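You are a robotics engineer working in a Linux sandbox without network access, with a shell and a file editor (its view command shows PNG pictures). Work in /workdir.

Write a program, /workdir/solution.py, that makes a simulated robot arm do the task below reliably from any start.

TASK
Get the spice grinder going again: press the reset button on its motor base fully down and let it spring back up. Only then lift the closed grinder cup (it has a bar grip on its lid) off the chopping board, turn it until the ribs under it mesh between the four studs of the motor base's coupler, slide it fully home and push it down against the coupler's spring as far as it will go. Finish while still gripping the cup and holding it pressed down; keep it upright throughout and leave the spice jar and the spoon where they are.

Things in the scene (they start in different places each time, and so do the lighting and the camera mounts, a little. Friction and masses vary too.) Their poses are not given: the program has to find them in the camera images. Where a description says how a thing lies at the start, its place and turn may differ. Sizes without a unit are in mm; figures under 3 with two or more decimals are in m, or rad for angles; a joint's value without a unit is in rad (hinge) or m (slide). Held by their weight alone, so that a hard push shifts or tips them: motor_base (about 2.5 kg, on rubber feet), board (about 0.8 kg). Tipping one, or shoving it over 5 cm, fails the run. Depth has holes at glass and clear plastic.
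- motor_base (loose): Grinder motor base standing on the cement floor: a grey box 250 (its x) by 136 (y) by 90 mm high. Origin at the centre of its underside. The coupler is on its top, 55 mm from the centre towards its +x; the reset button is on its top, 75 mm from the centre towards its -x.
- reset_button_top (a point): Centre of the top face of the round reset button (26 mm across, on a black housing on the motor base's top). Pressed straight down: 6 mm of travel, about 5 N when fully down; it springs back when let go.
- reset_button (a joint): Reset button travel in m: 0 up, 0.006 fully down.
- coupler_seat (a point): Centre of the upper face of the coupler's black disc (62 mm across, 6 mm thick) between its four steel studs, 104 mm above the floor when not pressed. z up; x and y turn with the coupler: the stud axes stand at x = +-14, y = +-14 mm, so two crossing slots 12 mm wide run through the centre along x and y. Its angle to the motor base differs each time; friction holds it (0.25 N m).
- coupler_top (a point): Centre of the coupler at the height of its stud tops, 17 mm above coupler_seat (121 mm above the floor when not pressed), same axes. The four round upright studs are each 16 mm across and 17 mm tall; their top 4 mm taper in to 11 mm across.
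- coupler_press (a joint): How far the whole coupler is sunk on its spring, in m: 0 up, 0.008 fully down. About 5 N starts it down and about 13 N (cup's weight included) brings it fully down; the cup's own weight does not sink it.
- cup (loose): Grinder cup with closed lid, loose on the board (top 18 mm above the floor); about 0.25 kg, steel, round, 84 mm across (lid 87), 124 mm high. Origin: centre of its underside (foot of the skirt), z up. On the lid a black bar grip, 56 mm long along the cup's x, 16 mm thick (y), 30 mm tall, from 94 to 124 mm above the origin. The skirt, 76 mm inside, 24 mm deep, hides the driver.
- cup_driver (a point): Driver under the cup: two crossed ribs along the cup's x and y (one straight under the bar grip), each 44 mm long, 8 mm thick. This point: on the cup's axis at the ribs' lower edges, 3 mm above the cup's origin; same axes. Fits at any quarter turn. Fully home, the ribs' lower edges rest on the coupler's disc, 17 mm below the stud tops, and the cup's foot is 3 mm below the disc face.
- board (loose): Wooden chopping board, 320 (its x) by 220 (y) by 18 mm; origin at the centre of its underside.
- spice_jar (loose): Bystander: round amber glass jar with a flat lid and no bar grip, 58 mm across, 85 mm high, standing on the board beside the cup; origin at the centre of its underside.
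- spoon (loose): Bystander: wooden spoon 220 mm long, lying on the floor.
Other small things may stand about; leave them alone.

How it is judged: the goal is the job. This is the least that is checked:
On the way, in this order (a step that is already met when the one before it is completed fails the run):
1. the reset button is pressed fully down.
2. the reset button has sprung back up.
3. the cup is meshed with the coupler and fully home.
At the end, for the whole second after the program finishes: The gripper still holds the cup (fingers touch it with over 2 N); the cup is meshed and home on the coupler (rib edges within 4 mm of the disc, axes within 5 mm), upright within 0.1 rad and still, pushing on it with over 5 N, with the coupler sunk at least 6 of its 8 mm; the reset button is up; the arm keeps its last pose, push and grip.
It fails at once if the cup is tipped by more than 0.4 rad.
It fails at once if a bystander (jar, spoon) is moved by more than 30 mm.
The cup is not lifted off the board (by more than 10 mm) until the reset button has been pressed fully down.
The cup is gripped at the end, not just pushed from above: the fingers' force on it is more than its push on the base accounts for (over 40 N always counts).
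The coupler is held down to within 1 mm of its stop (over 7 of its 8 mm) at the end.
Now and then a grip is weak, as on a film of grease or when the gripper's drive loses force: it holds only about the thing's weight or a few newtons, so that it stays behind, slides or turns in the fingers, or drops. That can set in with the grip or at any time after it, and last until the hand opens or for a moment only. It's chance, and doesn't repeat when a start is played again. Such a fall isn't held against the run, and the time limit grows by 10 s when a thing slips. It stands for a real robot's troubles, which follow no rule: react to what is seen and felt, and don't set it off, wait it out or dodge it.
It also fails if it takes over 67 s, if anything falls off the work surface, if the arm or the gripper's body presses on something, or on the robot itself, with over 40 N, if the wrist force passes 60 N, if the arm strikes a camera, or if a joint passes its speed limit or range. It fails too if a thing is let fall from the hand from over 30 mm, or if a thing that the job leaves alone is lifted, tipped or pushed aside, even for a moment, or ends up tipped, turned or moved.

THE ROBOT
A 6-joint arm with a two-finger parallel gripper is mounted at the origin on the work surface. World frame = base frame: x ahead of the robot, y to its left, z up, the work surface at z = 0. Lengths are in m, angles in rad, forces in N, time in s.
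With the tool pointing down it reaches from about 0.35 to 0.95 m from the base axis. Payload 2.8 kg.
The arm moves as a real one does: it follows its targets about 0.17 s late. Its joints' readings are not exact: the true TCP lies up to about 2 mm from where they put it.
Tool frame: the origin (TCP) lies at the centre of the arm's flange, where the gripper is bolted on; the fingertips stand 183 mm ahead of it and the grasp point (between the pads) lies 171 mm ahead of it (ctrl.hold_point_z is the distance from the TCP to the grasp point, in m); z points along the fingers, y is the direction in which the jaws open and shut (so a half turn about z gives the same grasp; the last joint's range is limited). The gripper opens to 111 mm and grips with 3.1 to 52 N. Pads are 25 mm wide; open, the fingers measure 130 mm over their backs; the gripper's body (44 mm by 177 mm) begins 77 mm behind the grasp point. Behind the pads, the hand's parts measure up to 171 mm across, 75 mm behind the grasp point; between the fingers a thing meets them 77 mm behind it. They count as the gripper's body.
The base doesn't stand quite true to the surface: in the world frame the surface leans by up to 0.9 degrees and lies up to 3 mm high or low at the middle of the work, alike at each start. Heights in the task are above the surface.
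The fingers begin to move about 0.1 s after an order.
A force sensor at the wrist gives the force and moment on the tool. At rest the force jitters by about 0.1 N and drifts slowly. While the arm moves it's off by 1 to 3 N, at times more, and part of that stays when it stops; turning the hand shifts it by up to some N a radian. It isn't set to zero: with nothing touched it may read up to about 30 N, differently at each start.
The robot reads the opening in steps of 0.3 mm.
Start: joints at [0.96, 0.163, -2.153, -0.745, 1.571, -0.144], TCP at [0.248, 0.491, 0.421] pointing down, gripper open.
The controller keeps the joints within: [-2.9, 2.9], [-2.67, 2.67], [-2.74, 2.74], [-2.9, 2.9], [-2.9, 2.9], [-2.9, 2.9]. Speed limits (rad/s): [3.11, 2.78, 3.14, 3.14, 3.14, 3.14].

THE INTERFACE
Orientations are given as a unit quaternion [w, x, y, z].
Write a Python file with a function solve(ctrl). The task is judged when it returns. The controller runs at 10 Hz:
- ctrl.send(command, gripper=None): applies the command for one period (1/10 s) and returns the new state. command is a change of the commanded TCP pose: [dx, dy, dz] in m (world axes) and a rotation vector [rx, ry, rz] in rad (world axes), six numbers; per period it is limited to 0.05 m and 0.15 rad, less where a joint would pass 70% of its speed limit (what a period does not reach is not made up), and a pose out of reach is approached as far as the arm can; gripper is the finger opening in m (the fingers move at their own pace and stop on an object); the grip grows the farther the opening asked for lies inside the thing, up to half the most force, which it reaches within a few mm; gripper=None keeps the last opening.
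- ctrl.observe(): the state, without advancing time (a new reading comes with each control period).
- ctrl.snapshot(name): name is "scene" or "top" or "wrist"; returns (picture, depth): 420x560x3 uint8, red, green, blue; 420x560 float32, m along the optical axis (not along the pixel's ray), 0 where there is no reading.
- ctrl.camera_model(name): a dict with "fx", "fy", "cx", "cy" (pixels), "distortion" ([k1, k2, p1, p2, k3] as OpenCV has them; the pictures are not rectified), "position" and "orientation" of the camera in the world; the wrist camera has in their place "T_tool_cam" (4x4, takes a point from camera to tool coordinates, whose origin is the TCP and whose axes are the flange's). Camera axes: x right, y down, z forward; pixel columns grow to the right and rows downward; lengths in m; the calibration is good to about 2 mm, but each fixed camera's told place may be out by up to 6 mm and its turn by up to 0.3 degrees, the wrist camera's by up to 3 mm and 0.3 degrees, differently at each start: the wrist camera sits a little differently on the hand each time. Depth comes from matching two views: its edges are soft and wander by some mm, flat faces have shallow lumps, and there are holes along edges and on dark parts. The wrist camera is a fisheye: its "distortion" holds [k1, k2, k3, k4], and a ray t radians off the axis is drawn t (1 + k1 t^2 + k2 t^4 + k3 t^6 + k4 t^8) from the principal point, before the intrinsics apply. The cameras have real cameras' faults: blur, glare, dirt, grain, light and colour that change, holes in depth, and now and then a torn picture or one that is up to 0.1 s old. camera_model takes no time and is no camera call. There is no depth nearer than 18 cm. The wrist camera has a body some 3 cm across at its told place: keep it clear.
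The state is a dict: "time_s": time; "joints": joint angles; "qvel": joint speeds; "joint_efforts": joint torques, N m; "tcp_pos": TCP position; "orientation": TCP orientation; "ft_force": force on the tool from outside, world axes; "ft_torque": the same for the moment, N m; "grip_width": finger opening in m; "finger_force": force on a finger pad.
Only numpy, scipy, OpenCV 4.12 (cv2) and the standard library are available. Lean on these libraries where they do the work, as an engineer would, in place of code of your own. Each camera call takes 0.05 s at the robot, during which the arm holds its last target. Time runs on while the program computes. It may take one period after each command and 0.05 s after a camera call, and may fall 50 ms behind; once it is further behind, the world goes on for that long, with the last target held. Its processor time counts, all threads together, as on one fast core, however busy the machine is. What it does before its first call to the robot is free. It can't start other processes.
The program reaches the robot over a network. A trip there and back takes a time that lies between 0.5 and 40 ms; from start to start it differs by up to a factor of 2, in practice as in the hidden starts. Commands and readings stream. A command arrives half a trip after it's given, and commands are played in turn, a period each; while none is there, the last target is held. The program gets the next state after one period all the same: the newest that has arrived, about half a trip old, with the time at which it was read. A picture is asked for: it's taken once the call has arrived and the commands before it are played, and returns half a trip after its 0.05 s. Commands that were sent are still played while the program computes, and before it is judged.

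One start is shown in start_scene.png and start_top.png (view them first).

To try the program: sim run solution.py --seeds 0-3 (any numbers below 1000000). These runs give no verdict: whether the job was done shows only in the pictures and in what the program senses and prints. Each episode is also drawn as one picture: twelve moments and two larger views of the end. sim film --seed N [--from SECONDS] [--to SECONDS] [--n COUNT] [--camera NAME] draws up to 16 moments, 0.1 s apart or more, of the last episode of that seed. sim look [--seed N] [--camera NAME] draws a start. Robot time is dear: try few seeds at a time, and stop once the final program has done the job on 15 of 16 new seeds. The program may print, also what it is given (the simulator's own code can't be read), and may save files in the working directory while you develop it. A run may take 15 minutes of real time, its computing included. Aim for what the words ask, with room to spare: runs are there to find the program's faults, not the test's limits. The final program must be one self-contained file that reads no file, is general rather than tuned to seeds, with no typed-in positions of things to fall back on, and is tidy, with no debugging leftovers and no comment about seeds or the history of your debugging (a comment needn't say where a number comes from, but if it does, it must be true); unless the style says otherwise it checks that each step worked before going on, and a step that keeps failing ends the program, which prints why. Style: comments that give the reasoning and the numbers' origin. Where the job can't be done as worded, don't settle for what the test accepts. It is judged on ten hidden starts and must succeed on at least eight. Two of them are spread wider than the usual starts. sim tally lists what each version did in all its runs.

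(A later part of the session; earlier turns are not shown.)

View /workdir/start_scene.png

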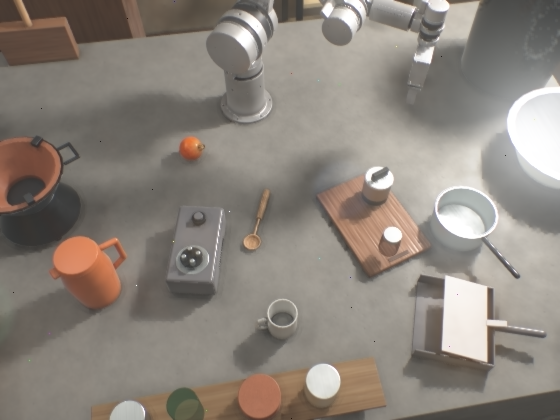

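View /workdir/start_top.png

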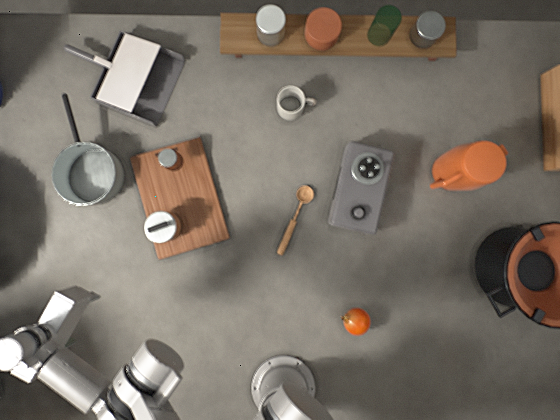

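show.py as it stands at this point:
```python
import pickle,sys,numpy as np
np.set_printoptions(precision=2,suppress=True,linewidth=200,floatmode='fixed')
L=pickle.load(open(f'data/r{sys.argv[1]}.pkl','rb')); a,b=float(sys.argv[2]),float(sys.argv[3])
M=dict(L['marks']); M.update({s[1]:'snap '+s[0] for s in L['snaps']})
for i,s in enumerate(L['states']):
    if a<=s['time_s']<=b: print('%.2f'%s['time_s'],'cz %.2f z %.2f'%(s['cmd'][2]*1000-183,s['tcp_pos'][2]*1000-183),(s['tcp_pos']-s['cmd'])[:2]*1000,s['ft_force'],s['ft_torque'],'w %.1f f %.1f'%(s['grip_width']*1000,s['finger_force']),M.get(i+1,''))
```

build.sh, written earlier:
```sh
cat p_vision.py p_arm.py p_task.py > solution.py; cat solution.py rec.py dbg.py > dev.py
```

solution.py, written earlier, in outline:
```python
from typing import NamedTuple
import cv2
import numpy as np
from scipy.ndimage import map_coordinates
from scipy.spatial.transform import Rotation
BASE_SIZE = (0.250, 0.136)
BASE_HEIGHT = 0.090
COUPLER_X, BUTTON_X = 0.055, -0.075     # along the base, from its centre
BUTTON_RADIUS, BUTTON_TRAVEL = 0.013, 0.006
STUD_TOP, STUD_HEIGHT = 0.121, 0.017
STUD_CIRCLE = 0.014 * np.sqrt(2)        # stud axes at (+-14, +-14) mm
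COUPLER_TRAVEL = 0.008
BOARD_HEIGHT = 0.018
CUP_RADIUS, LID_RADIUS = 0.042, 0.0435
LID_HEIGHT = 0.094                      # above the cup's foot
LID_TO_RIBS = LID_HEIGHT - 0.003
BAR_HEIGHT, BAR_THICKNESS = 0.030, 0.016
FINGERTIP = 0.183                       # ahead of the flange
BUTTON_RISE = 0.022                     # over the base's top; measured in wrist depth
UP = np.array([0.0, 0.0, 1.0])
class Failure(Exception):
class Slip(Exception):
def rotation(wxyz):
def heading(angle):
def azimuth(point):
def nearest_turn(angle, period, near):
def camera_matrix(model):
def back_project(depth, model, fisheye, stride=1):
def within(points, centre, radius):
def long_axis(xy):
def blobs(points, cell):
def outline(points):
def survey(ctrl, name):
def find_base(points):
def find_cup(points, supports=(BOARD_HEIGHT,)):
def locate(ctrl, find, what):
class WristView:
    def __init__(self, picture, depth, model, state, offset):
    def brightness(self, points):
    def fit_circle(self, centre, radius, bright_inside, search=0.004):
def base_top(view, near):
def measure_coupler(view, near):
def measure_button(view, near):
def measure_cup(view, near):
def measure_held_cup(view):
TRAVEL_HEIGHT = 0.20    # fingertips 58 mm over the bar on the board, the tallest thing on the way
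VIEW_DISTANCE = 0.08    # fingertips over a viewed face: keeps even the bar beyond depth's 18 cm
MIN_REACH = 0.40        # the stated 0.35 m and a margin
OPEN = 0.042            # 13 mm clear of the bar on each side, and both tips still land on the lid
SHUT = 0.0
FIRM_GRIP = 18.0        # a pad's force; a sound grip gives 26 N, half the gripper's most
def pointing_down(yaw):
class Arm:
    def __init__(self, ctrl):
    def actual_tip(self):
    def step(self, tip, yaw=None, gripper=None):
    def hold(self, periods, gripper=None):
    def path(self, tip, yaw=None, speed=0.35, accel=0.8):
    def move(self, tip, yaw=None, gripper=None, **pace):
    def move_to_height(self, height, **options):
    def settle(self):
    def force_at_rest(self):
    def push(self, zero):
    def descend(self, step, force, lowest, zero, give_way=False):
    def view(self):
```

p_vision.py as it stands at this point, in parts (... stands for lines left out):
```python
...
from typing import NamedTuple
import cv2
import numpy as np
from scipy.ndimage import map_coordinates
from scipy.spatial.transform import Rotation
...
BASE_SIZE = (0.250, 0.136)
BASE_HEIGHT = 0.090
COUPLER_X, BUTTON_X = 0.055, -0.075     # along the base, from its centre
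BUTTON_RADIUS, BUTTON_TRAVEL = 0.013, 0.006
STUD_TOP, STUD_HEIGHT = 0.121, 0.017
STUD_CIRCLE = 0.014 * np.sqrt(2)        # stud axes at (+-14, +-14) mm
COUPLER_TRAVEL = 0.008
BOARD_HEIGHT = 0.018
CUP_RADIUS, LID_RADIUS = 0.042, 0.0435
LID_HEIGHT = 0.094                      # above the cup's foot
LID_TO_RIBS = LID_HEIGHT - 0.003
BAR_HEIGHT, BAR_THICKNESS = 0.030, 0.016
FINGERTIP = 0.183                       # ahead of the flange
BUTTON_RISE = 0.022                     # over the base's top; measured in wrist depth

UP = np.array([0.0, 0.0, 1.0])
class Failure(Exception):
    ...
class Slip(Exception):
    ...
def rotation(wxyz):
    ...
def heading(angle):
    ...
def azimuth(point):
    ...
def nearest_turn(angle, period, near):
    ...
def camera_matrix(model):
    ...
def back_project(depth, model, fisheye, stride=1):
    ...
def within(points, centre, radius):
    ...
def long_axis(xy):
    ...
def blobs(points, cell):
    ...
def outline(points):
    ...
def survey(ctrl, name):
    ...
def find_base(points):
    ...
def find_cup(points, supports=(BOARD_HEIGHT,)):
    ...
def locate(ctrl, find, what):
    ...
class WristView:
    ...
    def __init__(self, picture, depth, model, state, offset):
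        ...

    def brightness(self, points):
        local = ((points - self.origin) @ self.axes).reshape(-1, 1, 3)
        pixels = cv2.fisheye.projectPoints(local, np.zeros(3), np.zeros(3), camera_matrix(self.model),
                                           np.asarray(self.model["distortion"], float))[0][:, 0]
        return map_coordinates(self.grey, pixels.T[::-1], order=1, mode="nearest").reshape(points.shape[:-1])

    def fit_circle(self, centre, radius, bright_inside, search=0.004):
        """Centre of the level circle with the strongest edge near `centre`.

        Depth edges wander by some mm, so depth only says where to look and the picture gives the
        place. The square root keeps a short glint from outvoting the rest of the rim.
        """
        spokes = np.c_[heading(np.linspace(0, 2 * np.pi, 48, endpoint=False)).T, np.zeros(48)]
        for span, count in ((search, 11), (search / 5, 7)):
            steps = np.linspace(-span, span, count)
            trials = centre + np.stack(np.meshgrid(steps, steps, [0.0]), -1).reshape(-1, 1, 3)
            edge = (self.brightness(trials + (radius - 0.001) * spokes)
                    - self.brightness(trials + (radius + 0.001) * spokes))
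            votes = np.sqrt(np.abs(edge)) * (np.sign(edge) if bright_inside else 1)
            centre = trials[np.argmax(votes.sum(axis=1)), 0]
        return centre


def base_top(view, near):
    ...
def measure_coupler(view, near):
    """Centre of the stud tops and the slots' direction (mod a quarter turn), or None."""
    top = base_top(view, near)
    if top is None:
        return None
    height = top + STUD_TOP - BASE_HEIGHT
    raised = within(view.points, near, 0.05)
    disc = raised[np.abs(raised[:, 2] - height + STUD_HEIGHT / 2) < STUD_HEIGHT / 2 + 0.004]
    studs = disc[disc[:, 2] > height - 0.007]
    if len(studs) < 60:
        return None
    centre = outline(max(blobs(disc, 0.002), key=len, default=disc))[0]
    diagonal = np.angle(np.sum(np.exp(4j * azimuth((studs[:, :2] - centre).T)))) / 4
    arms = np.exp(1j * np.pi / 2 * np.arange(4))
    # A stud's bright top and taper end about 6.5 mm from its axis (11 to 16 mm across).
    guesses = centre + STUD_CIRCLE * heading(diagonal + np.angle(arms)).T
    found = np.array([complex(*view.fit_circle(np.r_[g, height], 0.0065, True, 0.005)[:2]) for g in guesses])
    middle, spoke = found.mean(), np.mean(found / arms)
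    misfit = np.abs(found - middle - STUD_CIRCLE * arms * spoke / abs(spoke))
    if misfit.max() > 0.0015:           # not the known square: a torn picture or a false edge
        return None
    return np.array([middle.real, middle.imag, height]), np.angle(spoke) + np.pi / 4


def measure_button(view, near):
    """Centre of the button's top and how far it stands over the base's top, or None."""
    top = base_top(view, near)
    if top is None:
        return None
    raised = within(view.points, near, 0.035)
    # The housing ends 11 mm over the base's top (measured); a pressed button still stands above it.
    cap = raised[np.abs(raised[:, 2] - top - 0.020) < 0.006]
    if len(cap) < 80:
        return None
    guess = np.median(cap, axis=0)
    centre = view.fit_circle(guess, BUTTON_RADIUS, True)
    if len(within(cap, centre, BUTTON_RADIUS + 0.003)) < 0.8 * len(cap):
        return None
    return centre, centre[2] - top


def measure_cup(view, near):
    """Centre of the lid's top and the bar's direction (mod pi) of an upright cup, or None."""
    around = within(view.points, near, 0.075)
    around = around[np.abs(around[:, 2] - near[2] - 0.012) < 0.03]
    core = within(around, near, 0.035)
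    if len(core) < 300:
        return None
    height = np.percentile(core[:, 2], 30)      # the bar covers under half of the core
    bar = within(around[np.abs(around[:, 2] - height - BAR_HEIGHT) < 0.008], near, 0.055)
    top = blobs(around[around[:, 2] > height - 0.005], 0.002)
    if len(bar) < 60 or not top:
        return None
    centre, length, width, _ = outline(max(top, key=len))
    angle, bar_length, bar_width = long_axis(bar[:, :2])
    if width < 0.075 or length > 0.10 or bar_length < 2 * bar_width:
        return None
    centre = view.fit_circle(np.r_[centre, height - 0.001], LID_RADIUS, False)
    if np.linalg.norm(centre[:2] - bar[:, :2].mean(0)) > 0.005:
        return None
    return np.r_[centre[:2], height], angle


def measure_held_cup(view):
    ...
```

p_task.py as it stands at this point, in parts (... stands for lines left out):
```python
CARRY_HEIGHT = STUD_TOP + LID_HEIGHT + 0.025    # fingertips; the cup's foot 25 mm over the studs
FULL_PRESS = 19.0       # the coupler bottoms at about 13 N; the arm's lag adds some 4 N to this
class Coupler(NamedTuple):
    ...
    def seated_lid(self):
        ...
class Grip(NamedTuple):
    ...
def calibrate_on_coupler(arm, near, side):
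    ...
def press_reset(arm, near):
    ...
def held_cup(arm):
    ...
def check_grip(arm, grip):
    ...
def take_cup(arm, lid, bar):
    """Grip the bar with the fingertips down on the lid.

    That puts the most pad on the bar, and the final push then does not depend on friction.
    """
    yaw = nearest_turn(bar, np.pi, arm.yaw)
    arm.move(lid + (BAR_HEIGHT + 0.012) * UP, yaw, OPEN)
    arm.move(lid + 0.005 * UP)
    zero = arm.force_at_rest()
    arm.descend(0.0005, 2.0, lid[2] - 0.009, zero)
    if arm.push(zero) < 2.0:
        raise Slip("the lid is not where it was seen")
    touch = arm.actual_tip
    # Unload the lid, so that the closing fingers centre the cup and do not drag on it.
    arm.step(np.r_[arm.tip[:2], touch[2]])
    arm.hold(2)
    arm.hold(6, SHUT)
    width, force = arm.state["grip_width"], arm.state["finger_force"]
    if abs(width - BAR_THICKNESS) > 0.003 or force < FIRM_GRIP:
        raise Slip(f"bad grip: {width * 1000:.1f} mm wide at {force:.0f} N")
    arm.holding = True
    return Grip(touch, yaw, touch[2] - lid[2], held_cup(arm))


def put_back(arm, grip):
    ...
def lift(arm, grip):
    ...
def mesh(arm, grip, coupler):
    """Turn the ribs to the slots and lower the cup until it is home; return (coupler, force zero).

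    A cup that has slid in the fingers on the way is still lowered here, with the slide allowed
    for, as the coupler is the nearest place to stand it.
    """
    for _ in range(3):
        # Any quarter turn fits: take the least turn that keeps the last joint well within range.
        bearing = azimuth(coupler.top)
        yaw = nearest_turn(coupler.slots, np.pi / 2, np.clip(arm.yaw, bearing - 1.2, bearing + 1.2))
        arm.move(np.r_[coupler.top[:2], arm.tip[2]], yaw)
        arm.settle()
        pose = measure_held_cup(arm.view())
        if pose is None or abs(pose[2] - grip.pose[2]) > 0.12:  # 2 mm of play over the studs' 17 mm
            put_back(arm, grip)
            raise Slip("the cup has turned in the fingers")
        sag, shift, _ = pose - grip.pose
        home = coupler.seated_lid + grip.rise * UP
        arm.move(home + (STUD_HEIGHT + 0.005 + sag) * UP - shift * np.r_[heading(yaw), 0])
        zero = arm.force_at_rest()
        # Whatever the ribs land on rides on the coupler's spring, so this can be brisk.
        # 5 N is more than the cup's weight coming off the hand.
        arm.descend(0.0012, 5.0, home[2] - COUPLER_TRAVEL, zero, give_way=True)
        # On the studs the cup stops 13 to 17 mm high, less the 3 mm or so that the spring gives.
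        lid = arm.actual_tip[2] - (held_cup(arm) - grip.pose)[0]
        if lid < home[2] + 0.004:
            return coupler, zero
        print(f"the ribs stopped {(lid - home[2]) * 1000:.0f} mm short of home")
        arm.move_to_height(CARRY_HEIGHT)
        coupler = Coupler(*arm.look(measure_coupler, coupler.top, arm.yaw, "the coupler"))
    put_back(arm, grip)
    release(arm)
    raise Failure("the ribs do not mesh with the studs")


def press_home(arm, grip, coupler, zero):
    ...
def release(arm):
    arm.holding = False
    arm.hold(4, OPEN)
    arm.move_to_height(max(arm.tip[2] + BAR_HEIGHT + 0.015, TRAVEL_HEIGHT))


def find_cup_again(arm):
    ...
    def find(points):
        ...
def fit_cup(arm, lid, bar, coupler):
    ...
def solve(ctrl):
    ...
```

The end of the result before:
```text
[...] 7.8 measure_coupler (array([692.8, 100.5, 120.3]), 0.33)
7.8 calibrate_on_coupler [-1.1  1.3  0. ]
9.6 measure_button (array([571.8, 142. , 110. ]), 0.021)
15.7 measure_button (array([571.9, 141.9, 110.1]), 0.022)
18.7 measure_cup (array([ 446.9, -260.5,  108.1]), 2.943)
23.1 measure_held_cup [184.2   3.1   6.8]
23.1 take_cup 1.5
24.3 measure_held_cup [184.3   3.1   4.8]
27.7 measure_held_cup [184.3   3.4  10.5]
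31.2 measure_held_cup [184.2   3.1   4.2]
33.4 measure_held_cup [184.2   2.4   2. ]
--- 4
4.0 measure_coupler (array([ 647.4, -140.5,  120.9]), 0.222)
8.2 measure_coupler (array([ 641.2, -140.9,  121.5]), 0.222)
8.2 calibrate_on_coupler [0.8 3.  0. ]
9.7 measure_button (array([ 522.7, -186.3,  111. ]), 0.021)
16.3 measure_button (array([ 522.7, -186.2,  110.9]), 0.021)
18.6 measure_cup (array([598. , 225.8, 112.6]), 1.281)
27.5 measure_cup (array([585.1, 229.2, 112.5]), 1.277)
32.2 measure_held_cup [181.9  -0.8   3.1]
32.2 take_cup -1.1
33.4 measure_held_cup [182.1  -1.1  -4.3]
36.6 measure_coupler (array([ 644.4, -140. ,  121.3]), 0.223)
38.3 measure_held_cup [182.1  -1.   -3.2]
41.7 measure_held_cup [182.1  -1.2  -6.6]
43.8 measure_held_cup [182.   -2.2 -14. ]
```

```bash
cd /workdir; cat > t3.py <<'E'
from solution import *
import pickle,sys,re
np.set_printoptions(precision=2,suppress=True,linewidth=200)
rows=[]
for n in sys.argv[1:]:
    L=pickle.load(open(f'data/r{n}.pkl','rb'))
    W=[s for s in L['snaps'] if s[0]=='wrist']; T=[t for t in L['txt'] if ' measure_' in t]
    row=[]
    for (nm,i,(im,dp),m),t in zip(W,T):
        if ' measure_cup' in t and len(row)==2 or 'coupler' in t and len(row)<2:
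            if 'None' in t: continue
            c=np.array([float(x) for x in re.search(r'\[(.*)\]',t).group(1).split(',')])/1000
            v=WristView(im,dp,m,L['states'][i-1],np.zeros(3))
            f=measure_cup if 'cup' in t else measure_coupler
            c,a=f(v,c)
            g=(np.arange(440)-220)/4000; X,Y=np.meshgrid(c[0]+g,c[1]+g)
            I=v.brightness(np.dstack([X,Y,X*0+c[2]])); I=cv2.cvtColor(cv2.normalize(I,None,0,255,cv2.NORM_MINMAX).astype('u1'),cv2.COLOR_GRAY2BGR)
            if 'cup' in t:
                for th in np.linspace(0,6.28,40): cv2.circle(I,tuple((220+174*heading(th)).round().astype(int).tolist()),1,(0,0,255),-1)
                P=within(v.points,c,.06); bar=P[abs(P[:,2]-c[2]-.03)<.008]; top=P[P[:,2]>c[2]-.005]
                R=v.tool.inv()
                print(n,'bar',R.apply(np.r_[bar[:,:2].mean(0)-c[:2],0])*1000,'baroutl',R.apply(np.r_[outline(bar)[0]-c[:2],0])*1000,'lid',R.apply(np.r_[outline(top)[0]-c[:2],0])*1000)
            else:
                for q in range(4): cv2.circle(I,tuple((220+STUD_CIRCLE*4000*heading(a+np.pi/4+q*np.pi/2)).round().astype(int).tolist()),26,(0,0,255),1)
            row.append(I)
        elif 'held' in t and len(row)==3: row.append(cv2.resize(im[150:370,195:415,::-1],None,fx=2,fy=2))
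    rows.append(np.hstack(row))
cv2.imwrite('a.png',np.vstack(rows))
E
python3 t3.py 1 2 3 4; python3 show.py 2 20.5 24.5;  python3 show.py 2 28.8 33; python3 show.py 4 21.8 24.2
```

View /workdir/a.png

```text
1 bar [-1.23 -3.56 -0.  ] baroutl [-1.17 -3.85 -0.  ] lid [-1.56 -3.14 -0.  ]
2 bar [-2.49  1.04 -0.01] baroutl [-4.22  0.9  -0.01] lid [-3.63  0.86 -0.01]
3 bar [ 3.28 -0.36  0.  ] baroutl [ 3.37 -0.57  0.  ] lid [ 3.53 -0.47  0.  ]
4 bar [-0.14  0.53  0.  ] baroutl [-0.29  0.66 -0.  ] lid [0.06 0.26 0.  ]
20.52 cz 115.10 z 131.24 [ 2.13 -1.29] [ -1.69  -2.94 -10.84] [ 0.17 -0.07 -0.00] w 42.1 f 0.0 
20.62 cz 115.10 z 120.02 [ 1.19 -0.66] [ -1.00  -2.13 -10.77] [ 0.17 -0.06 -0.00] w 42.1 f 0.0 
20.72 cz 115.10 z 115.52 [ 0.66 -0.29] [ -1.00  -2.84 -10.62] [ 0.18 -0.06  0.00] w 42.1 f 0.0 
20.82 cz 115.10 z 115.68 [ 0.55 -0.16] [-1.29 -3.03 -9.81] [ 0.16 -0.07 -0.00] w 42.1 f 0.0 
20.92 cz 115.10 z 115.65 [ 0.41 -0.05] [-1.15 -3.08 -9.88] [ 0.17 -0.06 -0.01] w 42.1 f 0.0 
21.02 cz 115.10 z 115.53 [0.28 0.03] [-1.04 -2.78 -9.90] [ 0.18 -0.06  0.00] w 42.1 f 0.0 
21.12 cz 114.60 z 115.46 [0.20 0.07] [-1.17 -2.82 -9.99] [ 0.16 -0.06  0.01] w 42.1 f 0.0 
21.22 cz 114.10 z 115.51 [0.16 0.09] [-1.28 -2.64 -9.99] [ 0.16 -0.07 -0.01] w 42.1 f 0.0 
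21.32 cz 113.60 z 115.64 [0.13 0.10] [ -1.17  -2.67 -10.02] [ 0.16 -0.06 -0.01] w 42.1 f 0.0 
21.42 cz 113.10 z 115.83 [0.11 0.12] [ -0.97  -2.78 -10.18] [ 0.17 -0.05  0.01] w 42.1 f 0.0 
21.52 cz 112.60 z 115.87 [0.12 0.11] [-0.98 -2.96 -9.95] [ 0.16 -0.06 -0.00] w 42.1 f 0.0 
21.62 cz 112.10 z 114.77 [0.11 0.11] [ -1.30  -3.02 -10.10] [ 0.17 -0.07 -0.00] w 42.1 f 0.0 
21.72 cz 111.60 z 113.50 [0.08 0.13] [-1.54 -3.26 -9.51] [ 0.17 -0.06 -0.00] w 42.1 f 0.0 
21.82 cz 111.10 z 112.69 [0.08 0.13] [ -0.88  -3.27 -10.00] [ 0.17 -0.05  0.00] w 42.1 f 0.0 
21.92 cz 110.60 z 112.20 [0.09 0.12] [-0.87 -3.47 -9.85] [ 0.16 -0.06  0.01] w 42.1 f 0.0 
22.02 cz 110.10 z 111.73 [0.09 0.12] [-0.80 -3.69 -9.93] [ 0.16 -0.06  0.00] w 42.1 f 0.0 
22.12 cz 109.60 z 111.21 [0.09 0.12] [-0.94 -3.25 -9.78] [ 0.17 -0.06  0.01] w 42.1 f 0.0 
22.22 cz 109.10 z 110.68 [0.09 0.13] [-0.86 -2.93 -9.79] [ 0.15 -0.05 -0.01] w 42.1 f 0.0 
22.32 cz 108.60 z 110.41 [0.15 0.10] [-2.86 -1.93 -5.15] [0.52 0.26 0.04] w 42.1 f 2.4 
22.42 cz 108.60 z 110.40 [0.25 0.06] [-3.82 -1.57 -1.62] [0.74 0.45 0.06] w 42.1 f 4.1 
22.52 cz 108.60 z 110.37 [0.31 0.04] [-4.44 -1.38 -0.01] [0.82 0.54 0.07] w 42.1 f 5.0 
22.62 cz 108.60 z 110.38 [0.32 0.03] [-4.50 -1.54  0.02] [0.82 0.56 0.06] w 42.1 f 5.0 
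22.72 cz 110.38 z 110.38 [0.33 0.02] [-4.47 -1.39 -0.15] [0.83 0.56 0.07] w 42.1 f 5.0 
22.82 cz 110.38 z 110.39 [0.33 0.02] [-4.53 -1.46  0.03] [0.82 0.57 0.06] w 42.1 f 5.0 
22.92 cz 110.38 z 110.39 [0.32 0.02] [-4.56 -1.39 -0.01] [0.82 0.56 0.07] w 42.1 f 5.0 
23.02 cz 110.38 z 110.38 [0.32 0.03] [-4.52 -1.38 -0.01] [0.81 0.55 0.06] w 42.1 f 5.0 
23.12 cz 110.38 z 110.39 [0.35 0.05] [-0.55 -0.43 -2.83] [ 0.92 -0.24 -0.02] w 37.9 f 3.5 
23.22 cz 110.38 z 110.44 [ 0.34 -0.04] [-1.59 -6.22 -0.02] [-0.43  0.03  0.02] w 26.8 f 4.9 
23.32 cz 110.38 z 110.42 [ 0.33 -0.02] [-1.53 -4.95 -0.57] [ 0.05 -0.15 -0.03] w 16.0 f 27.8 
23.42 cz 110.38 z 110.42 [ 0.33 -0.03] [-1.28 -4.39 -1.78] [ 0.17 -0.17 -0.02] w 16.0 f 27.7 
23.52 cz 110.38 z 110.43 [ 0.33 -0.03] [-1.30 -4.49 -1.73] [ 0.17 -0.18 -0.00] w 16.0 f 27.7 snap wrist
23.70 cz 111.52 z 110.42 [ 0.33 -0.03] [-1.32 -4.50 -1.64] [ 0.17 -0.18 -0.02] w 16.0 f 27.7 
23.80 cz 114.52 z 110.42 [ 0.33 -0.03] [-1.23 -4.46 -1.68] [ 0.17 -0.16 -0.02] w 16.0 f 27.7 
23.90 cz 118.23 z 110.47 [0.30 0.01] [-0.43 -3.74 -5.94] [ 0.21 -0.41 -0.03] w 16.0 f 27.4 
24.00 cz 121.23 z 110.68 [-0.23  0.27] [ -1.55  -3.33 -13.21] [ 0.18 -0.03 -0.01] w 16.0 f 26.9 
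24.10 cz 122.38 z 114.18 [-0.77  0.54] [ -0.97  -3.10 -12.64] [ 0.18 -0.06 -0.01] w 16.0 f 26.9 
24.20 cz 122.38 z 118.81 [-1.12  0.72] [ -0.92  -3.39 -11.65] [ 0.19 -0.08  0.00] w 16.0 f 26.9 
24.30 cz 122.38 z 121.02 [-1.34  0.83] [ -1.25  -3.28 -12.28] [ 0.16 -0.08 -0.00] w 16.0 f 26.9 
24.40 cz 122.38 z 121.22 [-1.28  0.80] [ -1.40  -3.39 -12.67] [ 0.17 -0.06  0.00] w 16.0 f 26.9 
24.50 cz 122.38 z 121.96 [-0.62  0.46] [ -1.04  -3.28 -12.34] [ 0.17 -0.09 -0.00] w 16.0 f 26.9 
28.87 cz 212.95 z 217.09 [-0.14  0.13] [ -0.52  -2.99 -11.89] [ 0.17 -0.04 -0.01] w 16.0 f 26.9 
28.97 cz 211.75 z 216.05 [-0.15  0.13] [ -1.02  -2.94 -12.41] [ 0.18 -0.05 -0.02] w 16.0 f 26.9 
29.07 cz 210.55 z 214.07 [-0.04  0.13] [ -0.60  -3.53 -12.63] [ 0.19 -0.04 -0.01] w 16.0 f 26.9 
29.17 cz 209.35 z 212.33 [0.05 0.13] [ -0.97  -3.18 -12.25] [ 0.18 -0.04  0.01] w 16.0 f 26.9 
29.27 cz 208.15 z 211.02 [0.09 0.13] [ -1.00  -3.29 -12.20] [ 0.19 -0.04 -0.02] w 16.0 f 26.9 
29.37 cz 206.95 z 209.87 [0.09 0.13] [ -0.84  -3.16 -12.04] [ 0.17 -0.05 -0.01] w 16.0 f 26.9 
29.47 cz 205.75 z 208.70 [0.09 0.14] [ -0.62  -3.37 -11.98] [ 0.18 -0.07 -0.01] w 16.0 f 26.9 
29.57 cz 204.55 z 207.69 [0.18 0.13] [ -0.26  -3.06 -11.35] [ 0.18 -0.27 -0.01] w 16.0 f 27.0 
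29.67 cz 203.35 z 206.73 [0.28 0.14] [  0.60  -3.35 -11.59] [ 0.14 -0.56 -0.02] w 16.0 f 27.1 
29.77 cz 202.15 z 205.53 [0.29 0.14] [  1.45  -3.15 -11.66] [ 0.15 -0.87 -0.03] w 16.0 f 27.4 
29.87 cz 200.95 z 204.31 [0.24 0.13] [  1.97  -3.52 -11.64] [ 0.15 -1.05 -0.04] w 16.0 f 27.6 
29.97 cz 199.75 z 203.07 [0.16 0.14] [  2.48  -3.56 -11.10] [ 0.16 -1.17 -0.02] w 16.0 f 27.8 
30.07 cz 198.55 z 201.83 [0.08 0.14] [  3.50  -3.31 -11.37] [ 0.14 -1.27 -0.03] w 16.0 f 27.9 
30.17 cz 197.35 z 200.55 [-0.04  0.13] [  3.27  -2.94 -11.04] [ 0.15 -1.34 -0.04] w 16.0 f 28.0 
30.27 cz 196.15 z 199.26 [-0.11  0.11] [  3.34  -3.17 -10.93] [ 0.16 -1.35 -0.05] w 16.0 f 28.0 
30.37 cz 194.95 z 197.96 [-0.16  0.11] [  3.43  -3.25 -11.03] [ 0.15 -1.33 -0.03] w 16.0 f 27.9 
30.47 cz 193.75 z 196.67 [-0.20  0.11] [  3.05  -3.54 -11.28] [ 0.15 -1.26 -0.05] w 16.0 f 27.9 
30.57 cz 192.55 z 195.39 [-0.22  0.12] [  3.04  -3.38 -11.63] [ 0.17 -1.20 -0.05] w 16.0 f 27.8 
30.67 cz 191.35 z 194.12 [-0.24  0.13] [  2.38  -3.28 -10.96] [ 0.15 -1.08 -0.04] w 16.0 f 27.7 
30.77 cz 190.15 z 193.21 [-0.13  0.14] [-0.09 -3.38 -6.24] [ 0.17 -0.25 -0.03] w 16.0 f 27.3 
30.87 cz 190.15 z 192.07 [-0.04  0.15] [-1.13 -3.43 -5.00] [ 0.17 -0.02 -0.02] w 16.0 f 27.4 
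30.97 cz 190.15 z 191.13 [0.08 0.15] [-1.42 -3.66 -4.08] [ 0.19  0.02 -0.02] w 16.0 f 27.5 
31.07 cz 190.15 z 190.86 [0.12 0.15] [-1.51 -3.43 -4.09] [ 0.18  0.12 -0.02] w 16.0 f 27.5 snap wrist
31.25 cz 189.65 z 190.86 [0.09 0.15] [-1.58 -3.49 -4.23] [ 0.18  0.15 -0.02] w 16.0 f 27.5 
31.35 cz 189.15 z 190.89 [0.04 0.15] [-1.79 -3.57 -4.43] [ 0.19  0.21 -0.02] w 16.0 f 27.5 
31.45 cz 188.65 z 190.60 [0.02 0.15] [-1.90 -3.38 -3.66] [ 0.18  0.29 -0.02] w 16.0 f 27.5 
31.55 cz 188.15 z 189.99 [0.08 0.16] [-2.23 -3.30 -3.59] [ 0.17  0.31 -0.01] w 16.0 f 27.6 
31.65 cz 187.65 z 189.48 [0.11 0.16] [-2.22 -3.30 -2.46] [ 0.18  0.37 -0.02] w 16.0 f 27.6 
31.75 cz 187.15 z 189.03 [0.11 0.15] [-2.49 -3.50 -2.17] [ 0.18  0.44 -0.01] w 16.0 f 27.7 
31.85 cz 186.65 z 188.58 [0.12 0.16] [-2.76 -3.01 -1.89] [ 0.18  0.52 -0.03] w 16.0 f 27.8 
31.95 cz 186.15 z 188.11 [0.14 0.16] [-3.44 -3.21 -1.41] [ 0.17  0.58 -0.02] w 16.0 f 27.8 
32.05 cz 185.65 z 187.65 [0.20 0.16] [-3.56 -3.15 -0.89] [ 0.17  0.64 -0.01] w 16.0 f 27.9 
32.15 cz 185.15 z 187.20 [0.25 0.16] [-3.59 -3.21 -0.45] [ 0.17  0.69 -0.01] w 16.0 f 28.0 
32.25 cz 184.65 z 186.76 [0.28 0.15] [-3.77 -3.20 -0.01] [ 0.19  0.73 -0.01] w 16.0 f 28.0 
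32.35 cz 184.15 z 186.33 [0.32 0.15] [-3.63 -3.09  0.54] [ 0.18  0.76 -0.02] w 16.0 f 28.1 
32.45 cz 183.65 z 185.90 [0.34 0.15] [-4.13 -3.25  0.94] [ 0.18  0.78 -0.03] w 16.0 f 28.1 
32.55 cz 183.15 z 185.80 [0.49 0.16] [-6.98 -3.46  7.33] [ 0.14  1.57 -0.02] w 16.0 f 29.3 
32.65 cz 183.15 z 185.75 [0.51 0.16] [-7.78 -3.60  9.78] [ 0.15  1.82 -0.02] w 16.0 f 31.0 
32.75 cz 183.15 z 185.71 [0.54 0.16] [-8.58 -3.57 12.31] [ 0.13  2.12 -0.02] w 16.0 f 32.4 
32.85 cz 183.15 z 185.71 [0.54 0.16] [-8.61 -3.44 12.26] [ 0.12  2.12 -0.02] w 16.0 f 32.8 snap wrist
21.83 cz 111.05 z 112.62 [-0.08  0.58] [ 1.56 -6.14 -2.57] [-0.07  0.02 -0.06] w 42.1 f 0.0 
21.93 cz 110.55 z 112.12 [-0.08  0.58] [ 1.28 -6.25 -2.91] [-0.07  0.03 -0.07] w 42.1 f 0.0 
22.03 cz 110.05 z 111.62 [-0.08  0.58] [ 1.32 -6.29 -3.17] [-0.07  0.02 -0.07] w 42.1 f 0.0 
22.13 cz 109.55 z 111.47 [0.00 0.61] [-0.74 -6.76  2.21] [-0.15  0.45 -0.07] w 42.1 f 2.7 
22.23 cz 109.55 z 111.43 [0.10 0.63] [-1.25 -7.14  5.44] [-0.16  0.65 -0.08] w 42.1 f 4.2 
22.33 cz 109.55 z 111.43 [0.16 0.65] [-1.90 -7.22  7.60] [-0.16  0.84 -0.07] w 42.1 f 5.2 
22.43 cz 109.55 z 111.43 [0.17 0.65] [-2.05 -7.30  7.46] [-0.16  0.88 -0.07] w 42.1 f 5.2 
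22.53 cz 111.43 z 111.42 [0.17 0.66] [-2.25 -7.24  7.67] [-0.17  0.94 -0.05] w 42.1 f 5.2 
22.63 cz 111.43 z 111.43 [0.17 0.65] [-2.26 -7.32  7.64] [-0.17  0.93 -0.06] w 42.1 f 5.2 
22.73 cz 111.43 z 111.44 [0.18 0.65] [-2.26 -7.34  7.59] [-0.18  0.92 -0.05] w 42.1 f 5.2 
22.83 cz 111.43 z 111.43 [0.18 0.65] [-2.23 -7.31  7.66] [-0.18  0.92 -0.05] w 42.1 f 5.2 
22.93 cz 111.43 z 111.43 [0.17 0.68] [-1.72 -5.24  7.09] [ 0.22  0.79 -0.09] w 37.9 f 5.0 
23.03 cz 111.43 z 111.46 [0.22 0.58] [ 3.52 -8.33  5.96] [-0.38 -0.44 -0.08] w 26.8 f 5.8 
23.13 cz 111.43 z 111.45 [0.20 0.60] [ 2.07 -7.03  5.64] [-0.10 -0.08 -0.09] w 16.0 f 22.9 
23.23 cz 111.43 z 111.44 [0.21 0.60] [ 1.99 -6.52  4.79] [-0.08 -0.03 -0.07] w 16.0 f 6.3 
23.33 cz 111.43 z 111.45 [0.21 0.60] [ 1.96 -6.47  4.78] [-0.09 -0.05 -0.09] w 16.0 f 5.5 
23.43 cz 111.43 z 111.45 [0.21 0.60] [ 1.93 -6.45  4.72] [-0.09 -0.05 -0.08] w 16.0 f 5.3 
23.53 cz 111.43 z 111.46 [0.22 0.59] [ 3.85 -6.99  4.16] [-0.20 -0.47 -0.08] w 20.1 f 3.4 
23.63 cz 111.43 z 111.47 [0.22 0.59] [ 3.63 -6.91  4.22] [-0.16 -0.38 -0.08] w 31.2 f 3.4 
23.73 cz 111.43 z 111.48 [0.23 0.59] [ 3.76 -6.77  4.45] [-0.15 -0.36 -0.09] w 40.2 f 3.6 
23.83 cz 114.80 z 111.48 [0.23 0.59] [ 3.91 -6.92  4.65] [-0.16 -0.36 -0.08] w 41.8 f 3.7 
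23.93 cz 124.40 z 111.48 [0.22 0.58] [ 3.93 -6.75  3.72] [-0.14 -0.35 -0.10] w 42.1 f 3.3 
24.03 cz 138.77 z 111.95 [-0.54  0.42] [ 1.87 -6.08 -4.06] [-0.06  0.02 -0.09] w 42.1 f 0.0 
24.13 cz 155.72 z 119.47 [-2.04  0.07] [ 0.03 -5.97 -3.64] [-0.08  0.05 -0.06] w 42.1 f 0.0
```

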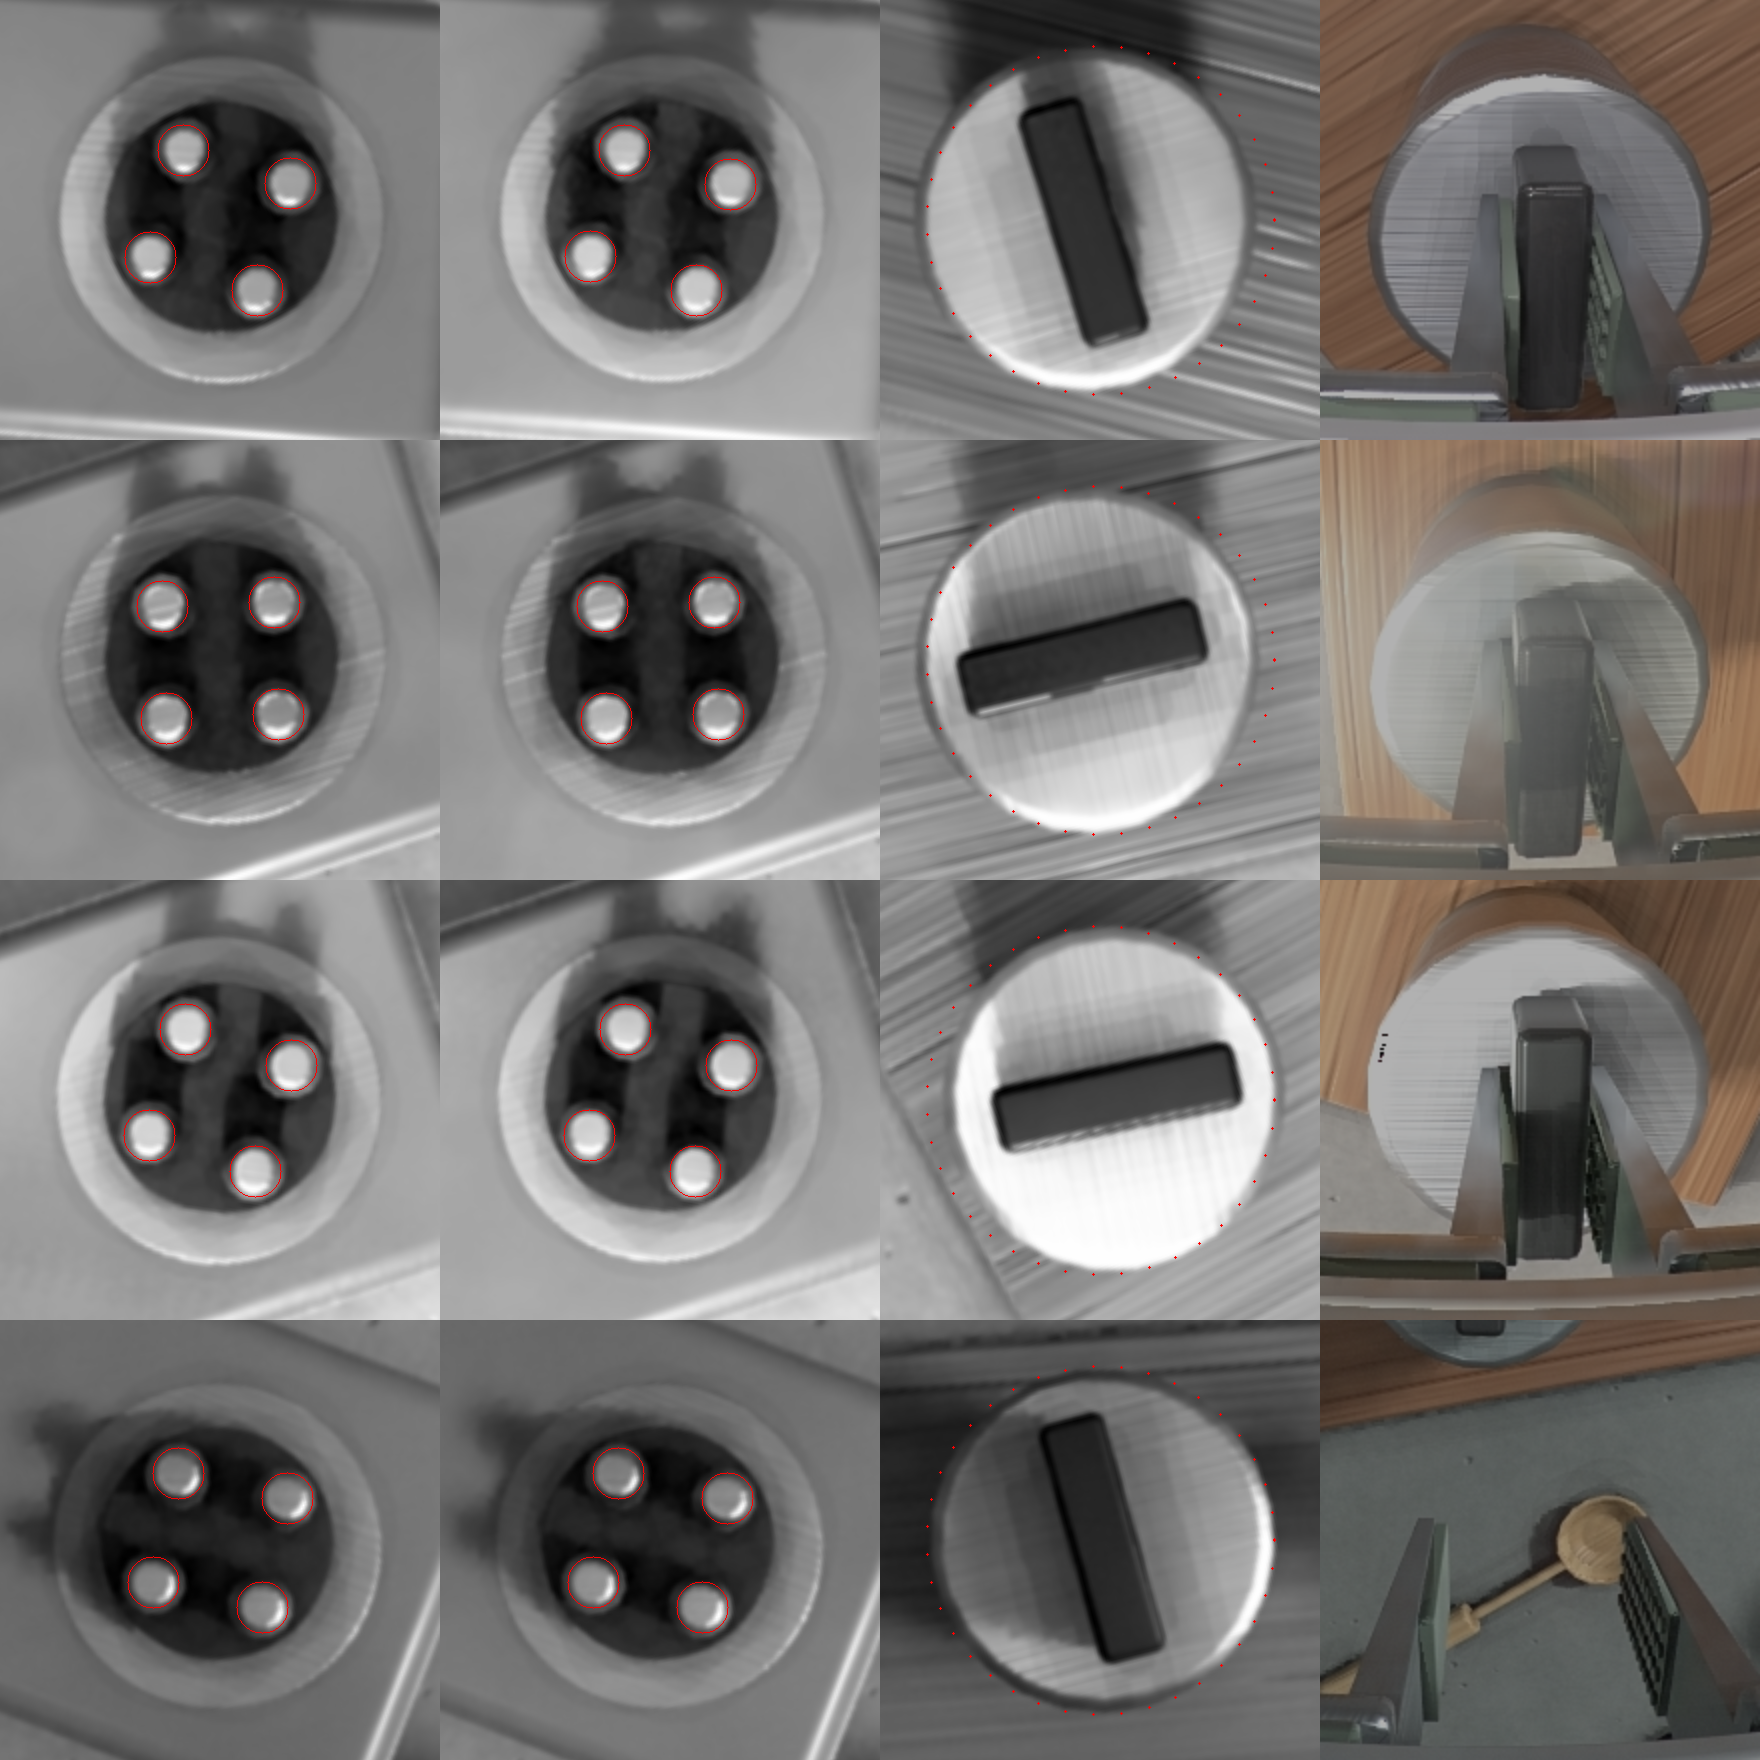

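```bash
cd /workdir; python3 - <<'E'
def sub(f,*pairs):
    s=open(f).read()
    for a,b in pairs:
        assert s.count(a)==1,a
        s=s.replace(a,b)
    open(f,'w').write(s)
sub('p_vision.py',
('''    centre = view.fit_circle(np.r_[centre, height - 0.001], LID_RADIUS, False)
    if np.linalg.norm(centre[:2] - bar[:, :2].mean(0)) > 0.005:
        return None
    return np.r_[centre[:2], height], angle
''','''    if np.linalg.norm(centre - bar[:, :2].mean(0)) > 0.005:
        return None
    return np.r_[centre, height], angle
'''),
('''of an upright cup, or None."""
''','''of an upright cup, or None.

    Depth alone is used: in the picture the lid's bevel shows as two rims 3 mm apart.
    """
'''),
('CUP_RADIUS, LID_RADIUS = 0.042, 0.0435','CUP_RADIUS = 0.042'),
('''radius, bright_inside, search=0.004):
        """Centre of the level circle with the strongest edge near `centre`.''','''radius):
        """Centre of the bright level disc on a dark ground that lies within 5 mm of `centre`.'''),
('((search, 11), (search / 5, 7))','((0.005, 11), (0.001, 7))'),
('(np.sign(edge) if bright_inside else 1)','np.sign(edge)'),
('0.0065, True, 0.005)','0.0065)'),('BUTTON_RADIUS, True)','BUTTON_RADIUS)'),
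('    if width < 0.075 or length > 0.10 or bar_length < 2 * bar_width:','    if width < 0.075 or length > 0.10 or bar_length < 2 * bar_width:    # lid 87 mm, bar 56 by 16'),
)
sub('p_task.py',
('''    # Unload the lid, so that the closing fingers centre the cup and do not drag on it.
    arm.step(np.r_[arm.tip[:2], touch[2]])
    arm.hold(2)
''','''    # Ease off the lid, so that the closing fingers centre the cup and do not drag on it. Joint
    # friction keeps the push on until the target is about 1 mm above the contact (measured).
    arm.step(np.r_[arm.tip[:2], touch[2] + 0.0012])
    arm.hold(2)
'''),
('''        sag, shift, _ = pose - grip.pose
''','''        sag, rib_x = pose[0] - grip.pose[0], pose[1]
'''),
('- shift * np.r_','- rib_x * np.r_'),
('''    arm.holding = False
    arm.hold(4, OPEN)
''','''    """Open and rise clear of the bar; tips still pressing on the lid would drag the cup along."""
    arm.holding = False
    arm.move_to_height(max(arm.tip[2], arm.actual_tip[2] + 0.0025))
    arm.hold(4, OPEN)
'''))
E
cat >> txt.py <<'E'
E
cat > summ.py <<'E'
import pickle,sys,numpy as np
np.set_printoptions(precision=1,suppress=True,linewidth=200)
for n in range(int(sys.argv[1]),int(sys.argv[2])+1):
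    L=pickle.load(open(f'data/r{n}.pkl','rb')); S=L['states']
    H=[t.split(' ',2) for t in L['txt'] if 'held' in t]
    t0=np.array([s['time_s'] for s in S]); F=np.array([s['ft_force'] for s in S]); Z=np.array([s['tcp_pos'][2]-.183 for s in S])*1000
    try:
        i=np.searchsorted(t0,float(H[-3][0])+.9); j=np.searchsorted(t0,float(H[-2][0])-.7); side=np.linalg.norm(F[i:j,:2]-F[i,:2],axis=1).max()
        g=np.searchsorted(t0,float(H[0][0])-.05)
        print(n,'T %.1f'%t0[-1],'side %.1f'%side,'gripload %.1f'%(F[g,2]-F[g-14,2]),'endF',F[-1]-F[i],'minq3 %.2f q6 %.2f'%(min(s['joints'][2] for s in S),max(abs(s['joints'][5]) for s in S)),H[0][2],H[-1][2])
    except Exception as e: print(n,e)
E
sh build.sh; sim run dev.py --seeds 10-21 | grep -v 'drawn'; python3 summ.py 5 16
```

```text
seed 10: ran (33.38 s, 0.05 s of it while the program computed)
  peaks (forces smoothed over 0.04 s; joint_speed as a share of its limit): {'wrist_N': 24.08, 'joint_speed': 0.45}
  printed:
    done: pressing with 25 N, -1.2 mm from the expected stop, 28 N on a pad
    log 7
seed 11: ran (33.5 s)
  peaks (forces smoothed over 0.04 s; joint_speed as a share of its limit): {'wrist_N': 24.86, 'joint_speed': 0.45}
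  printed:
    done: pressing with 26 N, -1.0 mm from the expected stop, 31 N on a pad
    log 5
seed 12: ran (37.17 s, 0.11 s of it while the program computed)
  peaks (forces smoothed over 0.04 s; joint_speed as a share of its limit): {'wrist_N': 27.67, 'joint_speed': 0.45}
  printed:
    done: pressing with 23 N, -1.2 mm from the expected stop, 31 N on a pad
    log 8
seed 13: ran (35.17 s, 0.06 s of it while the program computed)
  peaks (forces smoothed over 0.04 s; joint_speed as a share of its limit): {'wrist_N': 23.69, 'joint_speed': 0.45}
  printed:
    done: pressing with 25 N, -0.8 mm from the expected stop, 34 N on a pad
    log 6
seed 14: ran (58.88 s, 0.09 s of it while the program computed)
  peaks (forces smoothed over 0.04 s; joint_speed as a share of its limit): {'wrist_N': 22.57, 'joint_speed': 0.45}
  printed:
    24.2 s: bad grip: 16.0 mm wide at 9 N
    36.5 s: weak grip: 19 N, cup slid 11.9 mm and turned -0.00 rad
    done: pressing with 24 N, -0.9 mm from the expected stop, 28 N on a pad
    log 12
seed 15: ran (37.48 s, 0.05 s of it while the program computed)
  peaks (forces smoothed over 0.04 s; joint_speed as a share of its limit): {'wrist_N': 25.98, 'joint_speed': 0.45}
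  printed:
    done: pressing with 25 N, -0.7 mm from the expected stop, 30 N on a pad
    log 10
seed 16: ran (36.73 s)
  peaks (forces smoothed over 0.04 s; joint_speed as a share of its limit): {'wrist_N': 28.59, 'joint_speed': 0.45}
  printed:
    done: pressing with 25 N, -0.8 mm from the expected stop, 30 N on a pad
    log 11
seed 17: ran (35.78 s, 0.05 s of it while the program computed)
  peaks (forces smoothed over 0.04 s; joint_speed as a share of its limit): {'wrist_N': 23.82, 'joint_speed': 0.45}
  printed:
    done: pressing with 23 N, -0.6 mm from the expected stop, 37 N on a pad
    log 9
seed 18: ran (37.46 s)
  peaks (forces smoothed over 0.04 s; joint_speed as a share of its limit): {'wrist_N': 26.1, 'joint_speed': 0.45}
  printed:
    done: pressing with 23 N, -0.6 mm from the expected stop, 29 N on a pad
    log 14
seed 19: ran (36.17 s, 0.06 s of it while the program computed)
  peaks (forces smoothed over 0.04 s; joint_speed as a share of its limit): {'wrist_N': 24.5, 'joint_speed': 0.45}
  printed:
    done: pressing with 24 N, 0.1 mm from the expected stop, 26 N on a pad
    log 13
seed 20: ran (36.95 s, 0.05 s of it while the program computed)
  peaks (forces smoothed over 0.04 s; joint_speed as a share of its limit): {'wrist_N': 23.04, 'joint_speed': 0.45}
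  printed:
    done: pressing with 23 N, -1.1 mm from the expected stop, 32 N on a pad
    log 15
seed 21: ran (34.51 s)
  peaks (forces smoothed over 0.04 s; joint_speed as a share of its limit): {'wrist_N': 26.7, 'joint_speed': 0.45}
  printed:
    done: pressing with 24 N, -0.4 mm from the expected stop, 31 N on a pad
    log 16
12 run
5 T 32.1 side 0.9 gripload 5.0 endF [-6.8 -2.  25.9] minq3 -2.31 q6 1.82 [183.3  -0.6  -5.5] [183.3  -1.3  -8.7]
6 T 33.8 side 0.6 gripload 4.3 endF [-7.2  2.7 24.7] minq3 -2.29 q6 1.79 [181.2  -1.1   0.5] [181.2  -2.   -8.2]
7 T 32.0 side 0.7 gripload 10.0 endF [-8.  -1.5 25.1] minq3 -2.28 q6 1.80 [183.8  -0.8 -12.6] [184.   -0.6 -12.8]
8 T 35.7 side 0.5 gripload 9.2 endF [-5.8  2.9 23.1] minq3 -2.33 q6 1.80 [179.7   0.3   9.7] [180.   -1.   -2.7]
9 T 34.4 side 0.7 gripload -2.4 endF [-3.4 -2.9 23. ] minq3 -2.60 q6 1.79 [182.1  -0.7   2.7] [181.   -3.5 -26.7]
10 T 36.1 side 0.5 gripload 7.6 endF [-6.5 -3.2 24.6] minq3 -2.29 q6 1.79 [179.9  -0.6 -11.8] [180.2  -1.5 -20.1]
11 T 35.3 side 1.0 gripload 6.5 endF [-6.2  3.1 25.4] minq3 -2.40 q6 1.80 [180.7  -1.4  -2.3] [180.5  -1.3  -0. ]
12 T 57.4 side 0.4 gripload 5.1 endF [-5.7  3.3 24.2] minq3 -2.29 q6 1.79 [181.5  -1.1   4.7] [181.5  -0.7  -0.1]
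13 T 34.7 side 0.6 gripload -2.5 endF [-5.6  3.2 23.9] minq3 -2.57 q6 1.85 [183.   -1.1  -0.9] [182.6  -0.8   1.4]
14 T 36.1 side 0.8 gripload 8.9 endF [-4.1  4.3 22.7] minq3 -2.40 q6 1.80 [180.9  -0.5   6.2] [180.7  -1.3  -3.3]
15 T 35.5 side 0.8 gripload 5.7 endF [-4.6  4.2 23.4] minq3 -2.23 q6 1.80 [180.5  -0.4  -6.6] [180.6  -1.5 -20.8]
16 T 33.1 side 0.7 gripload 9.1 endF [-6.  -0.1 24. ] minq3 -2.34 q6 1.81 [181.6  -1.8   1.5] [181.6  -2.8  -5.4]
```

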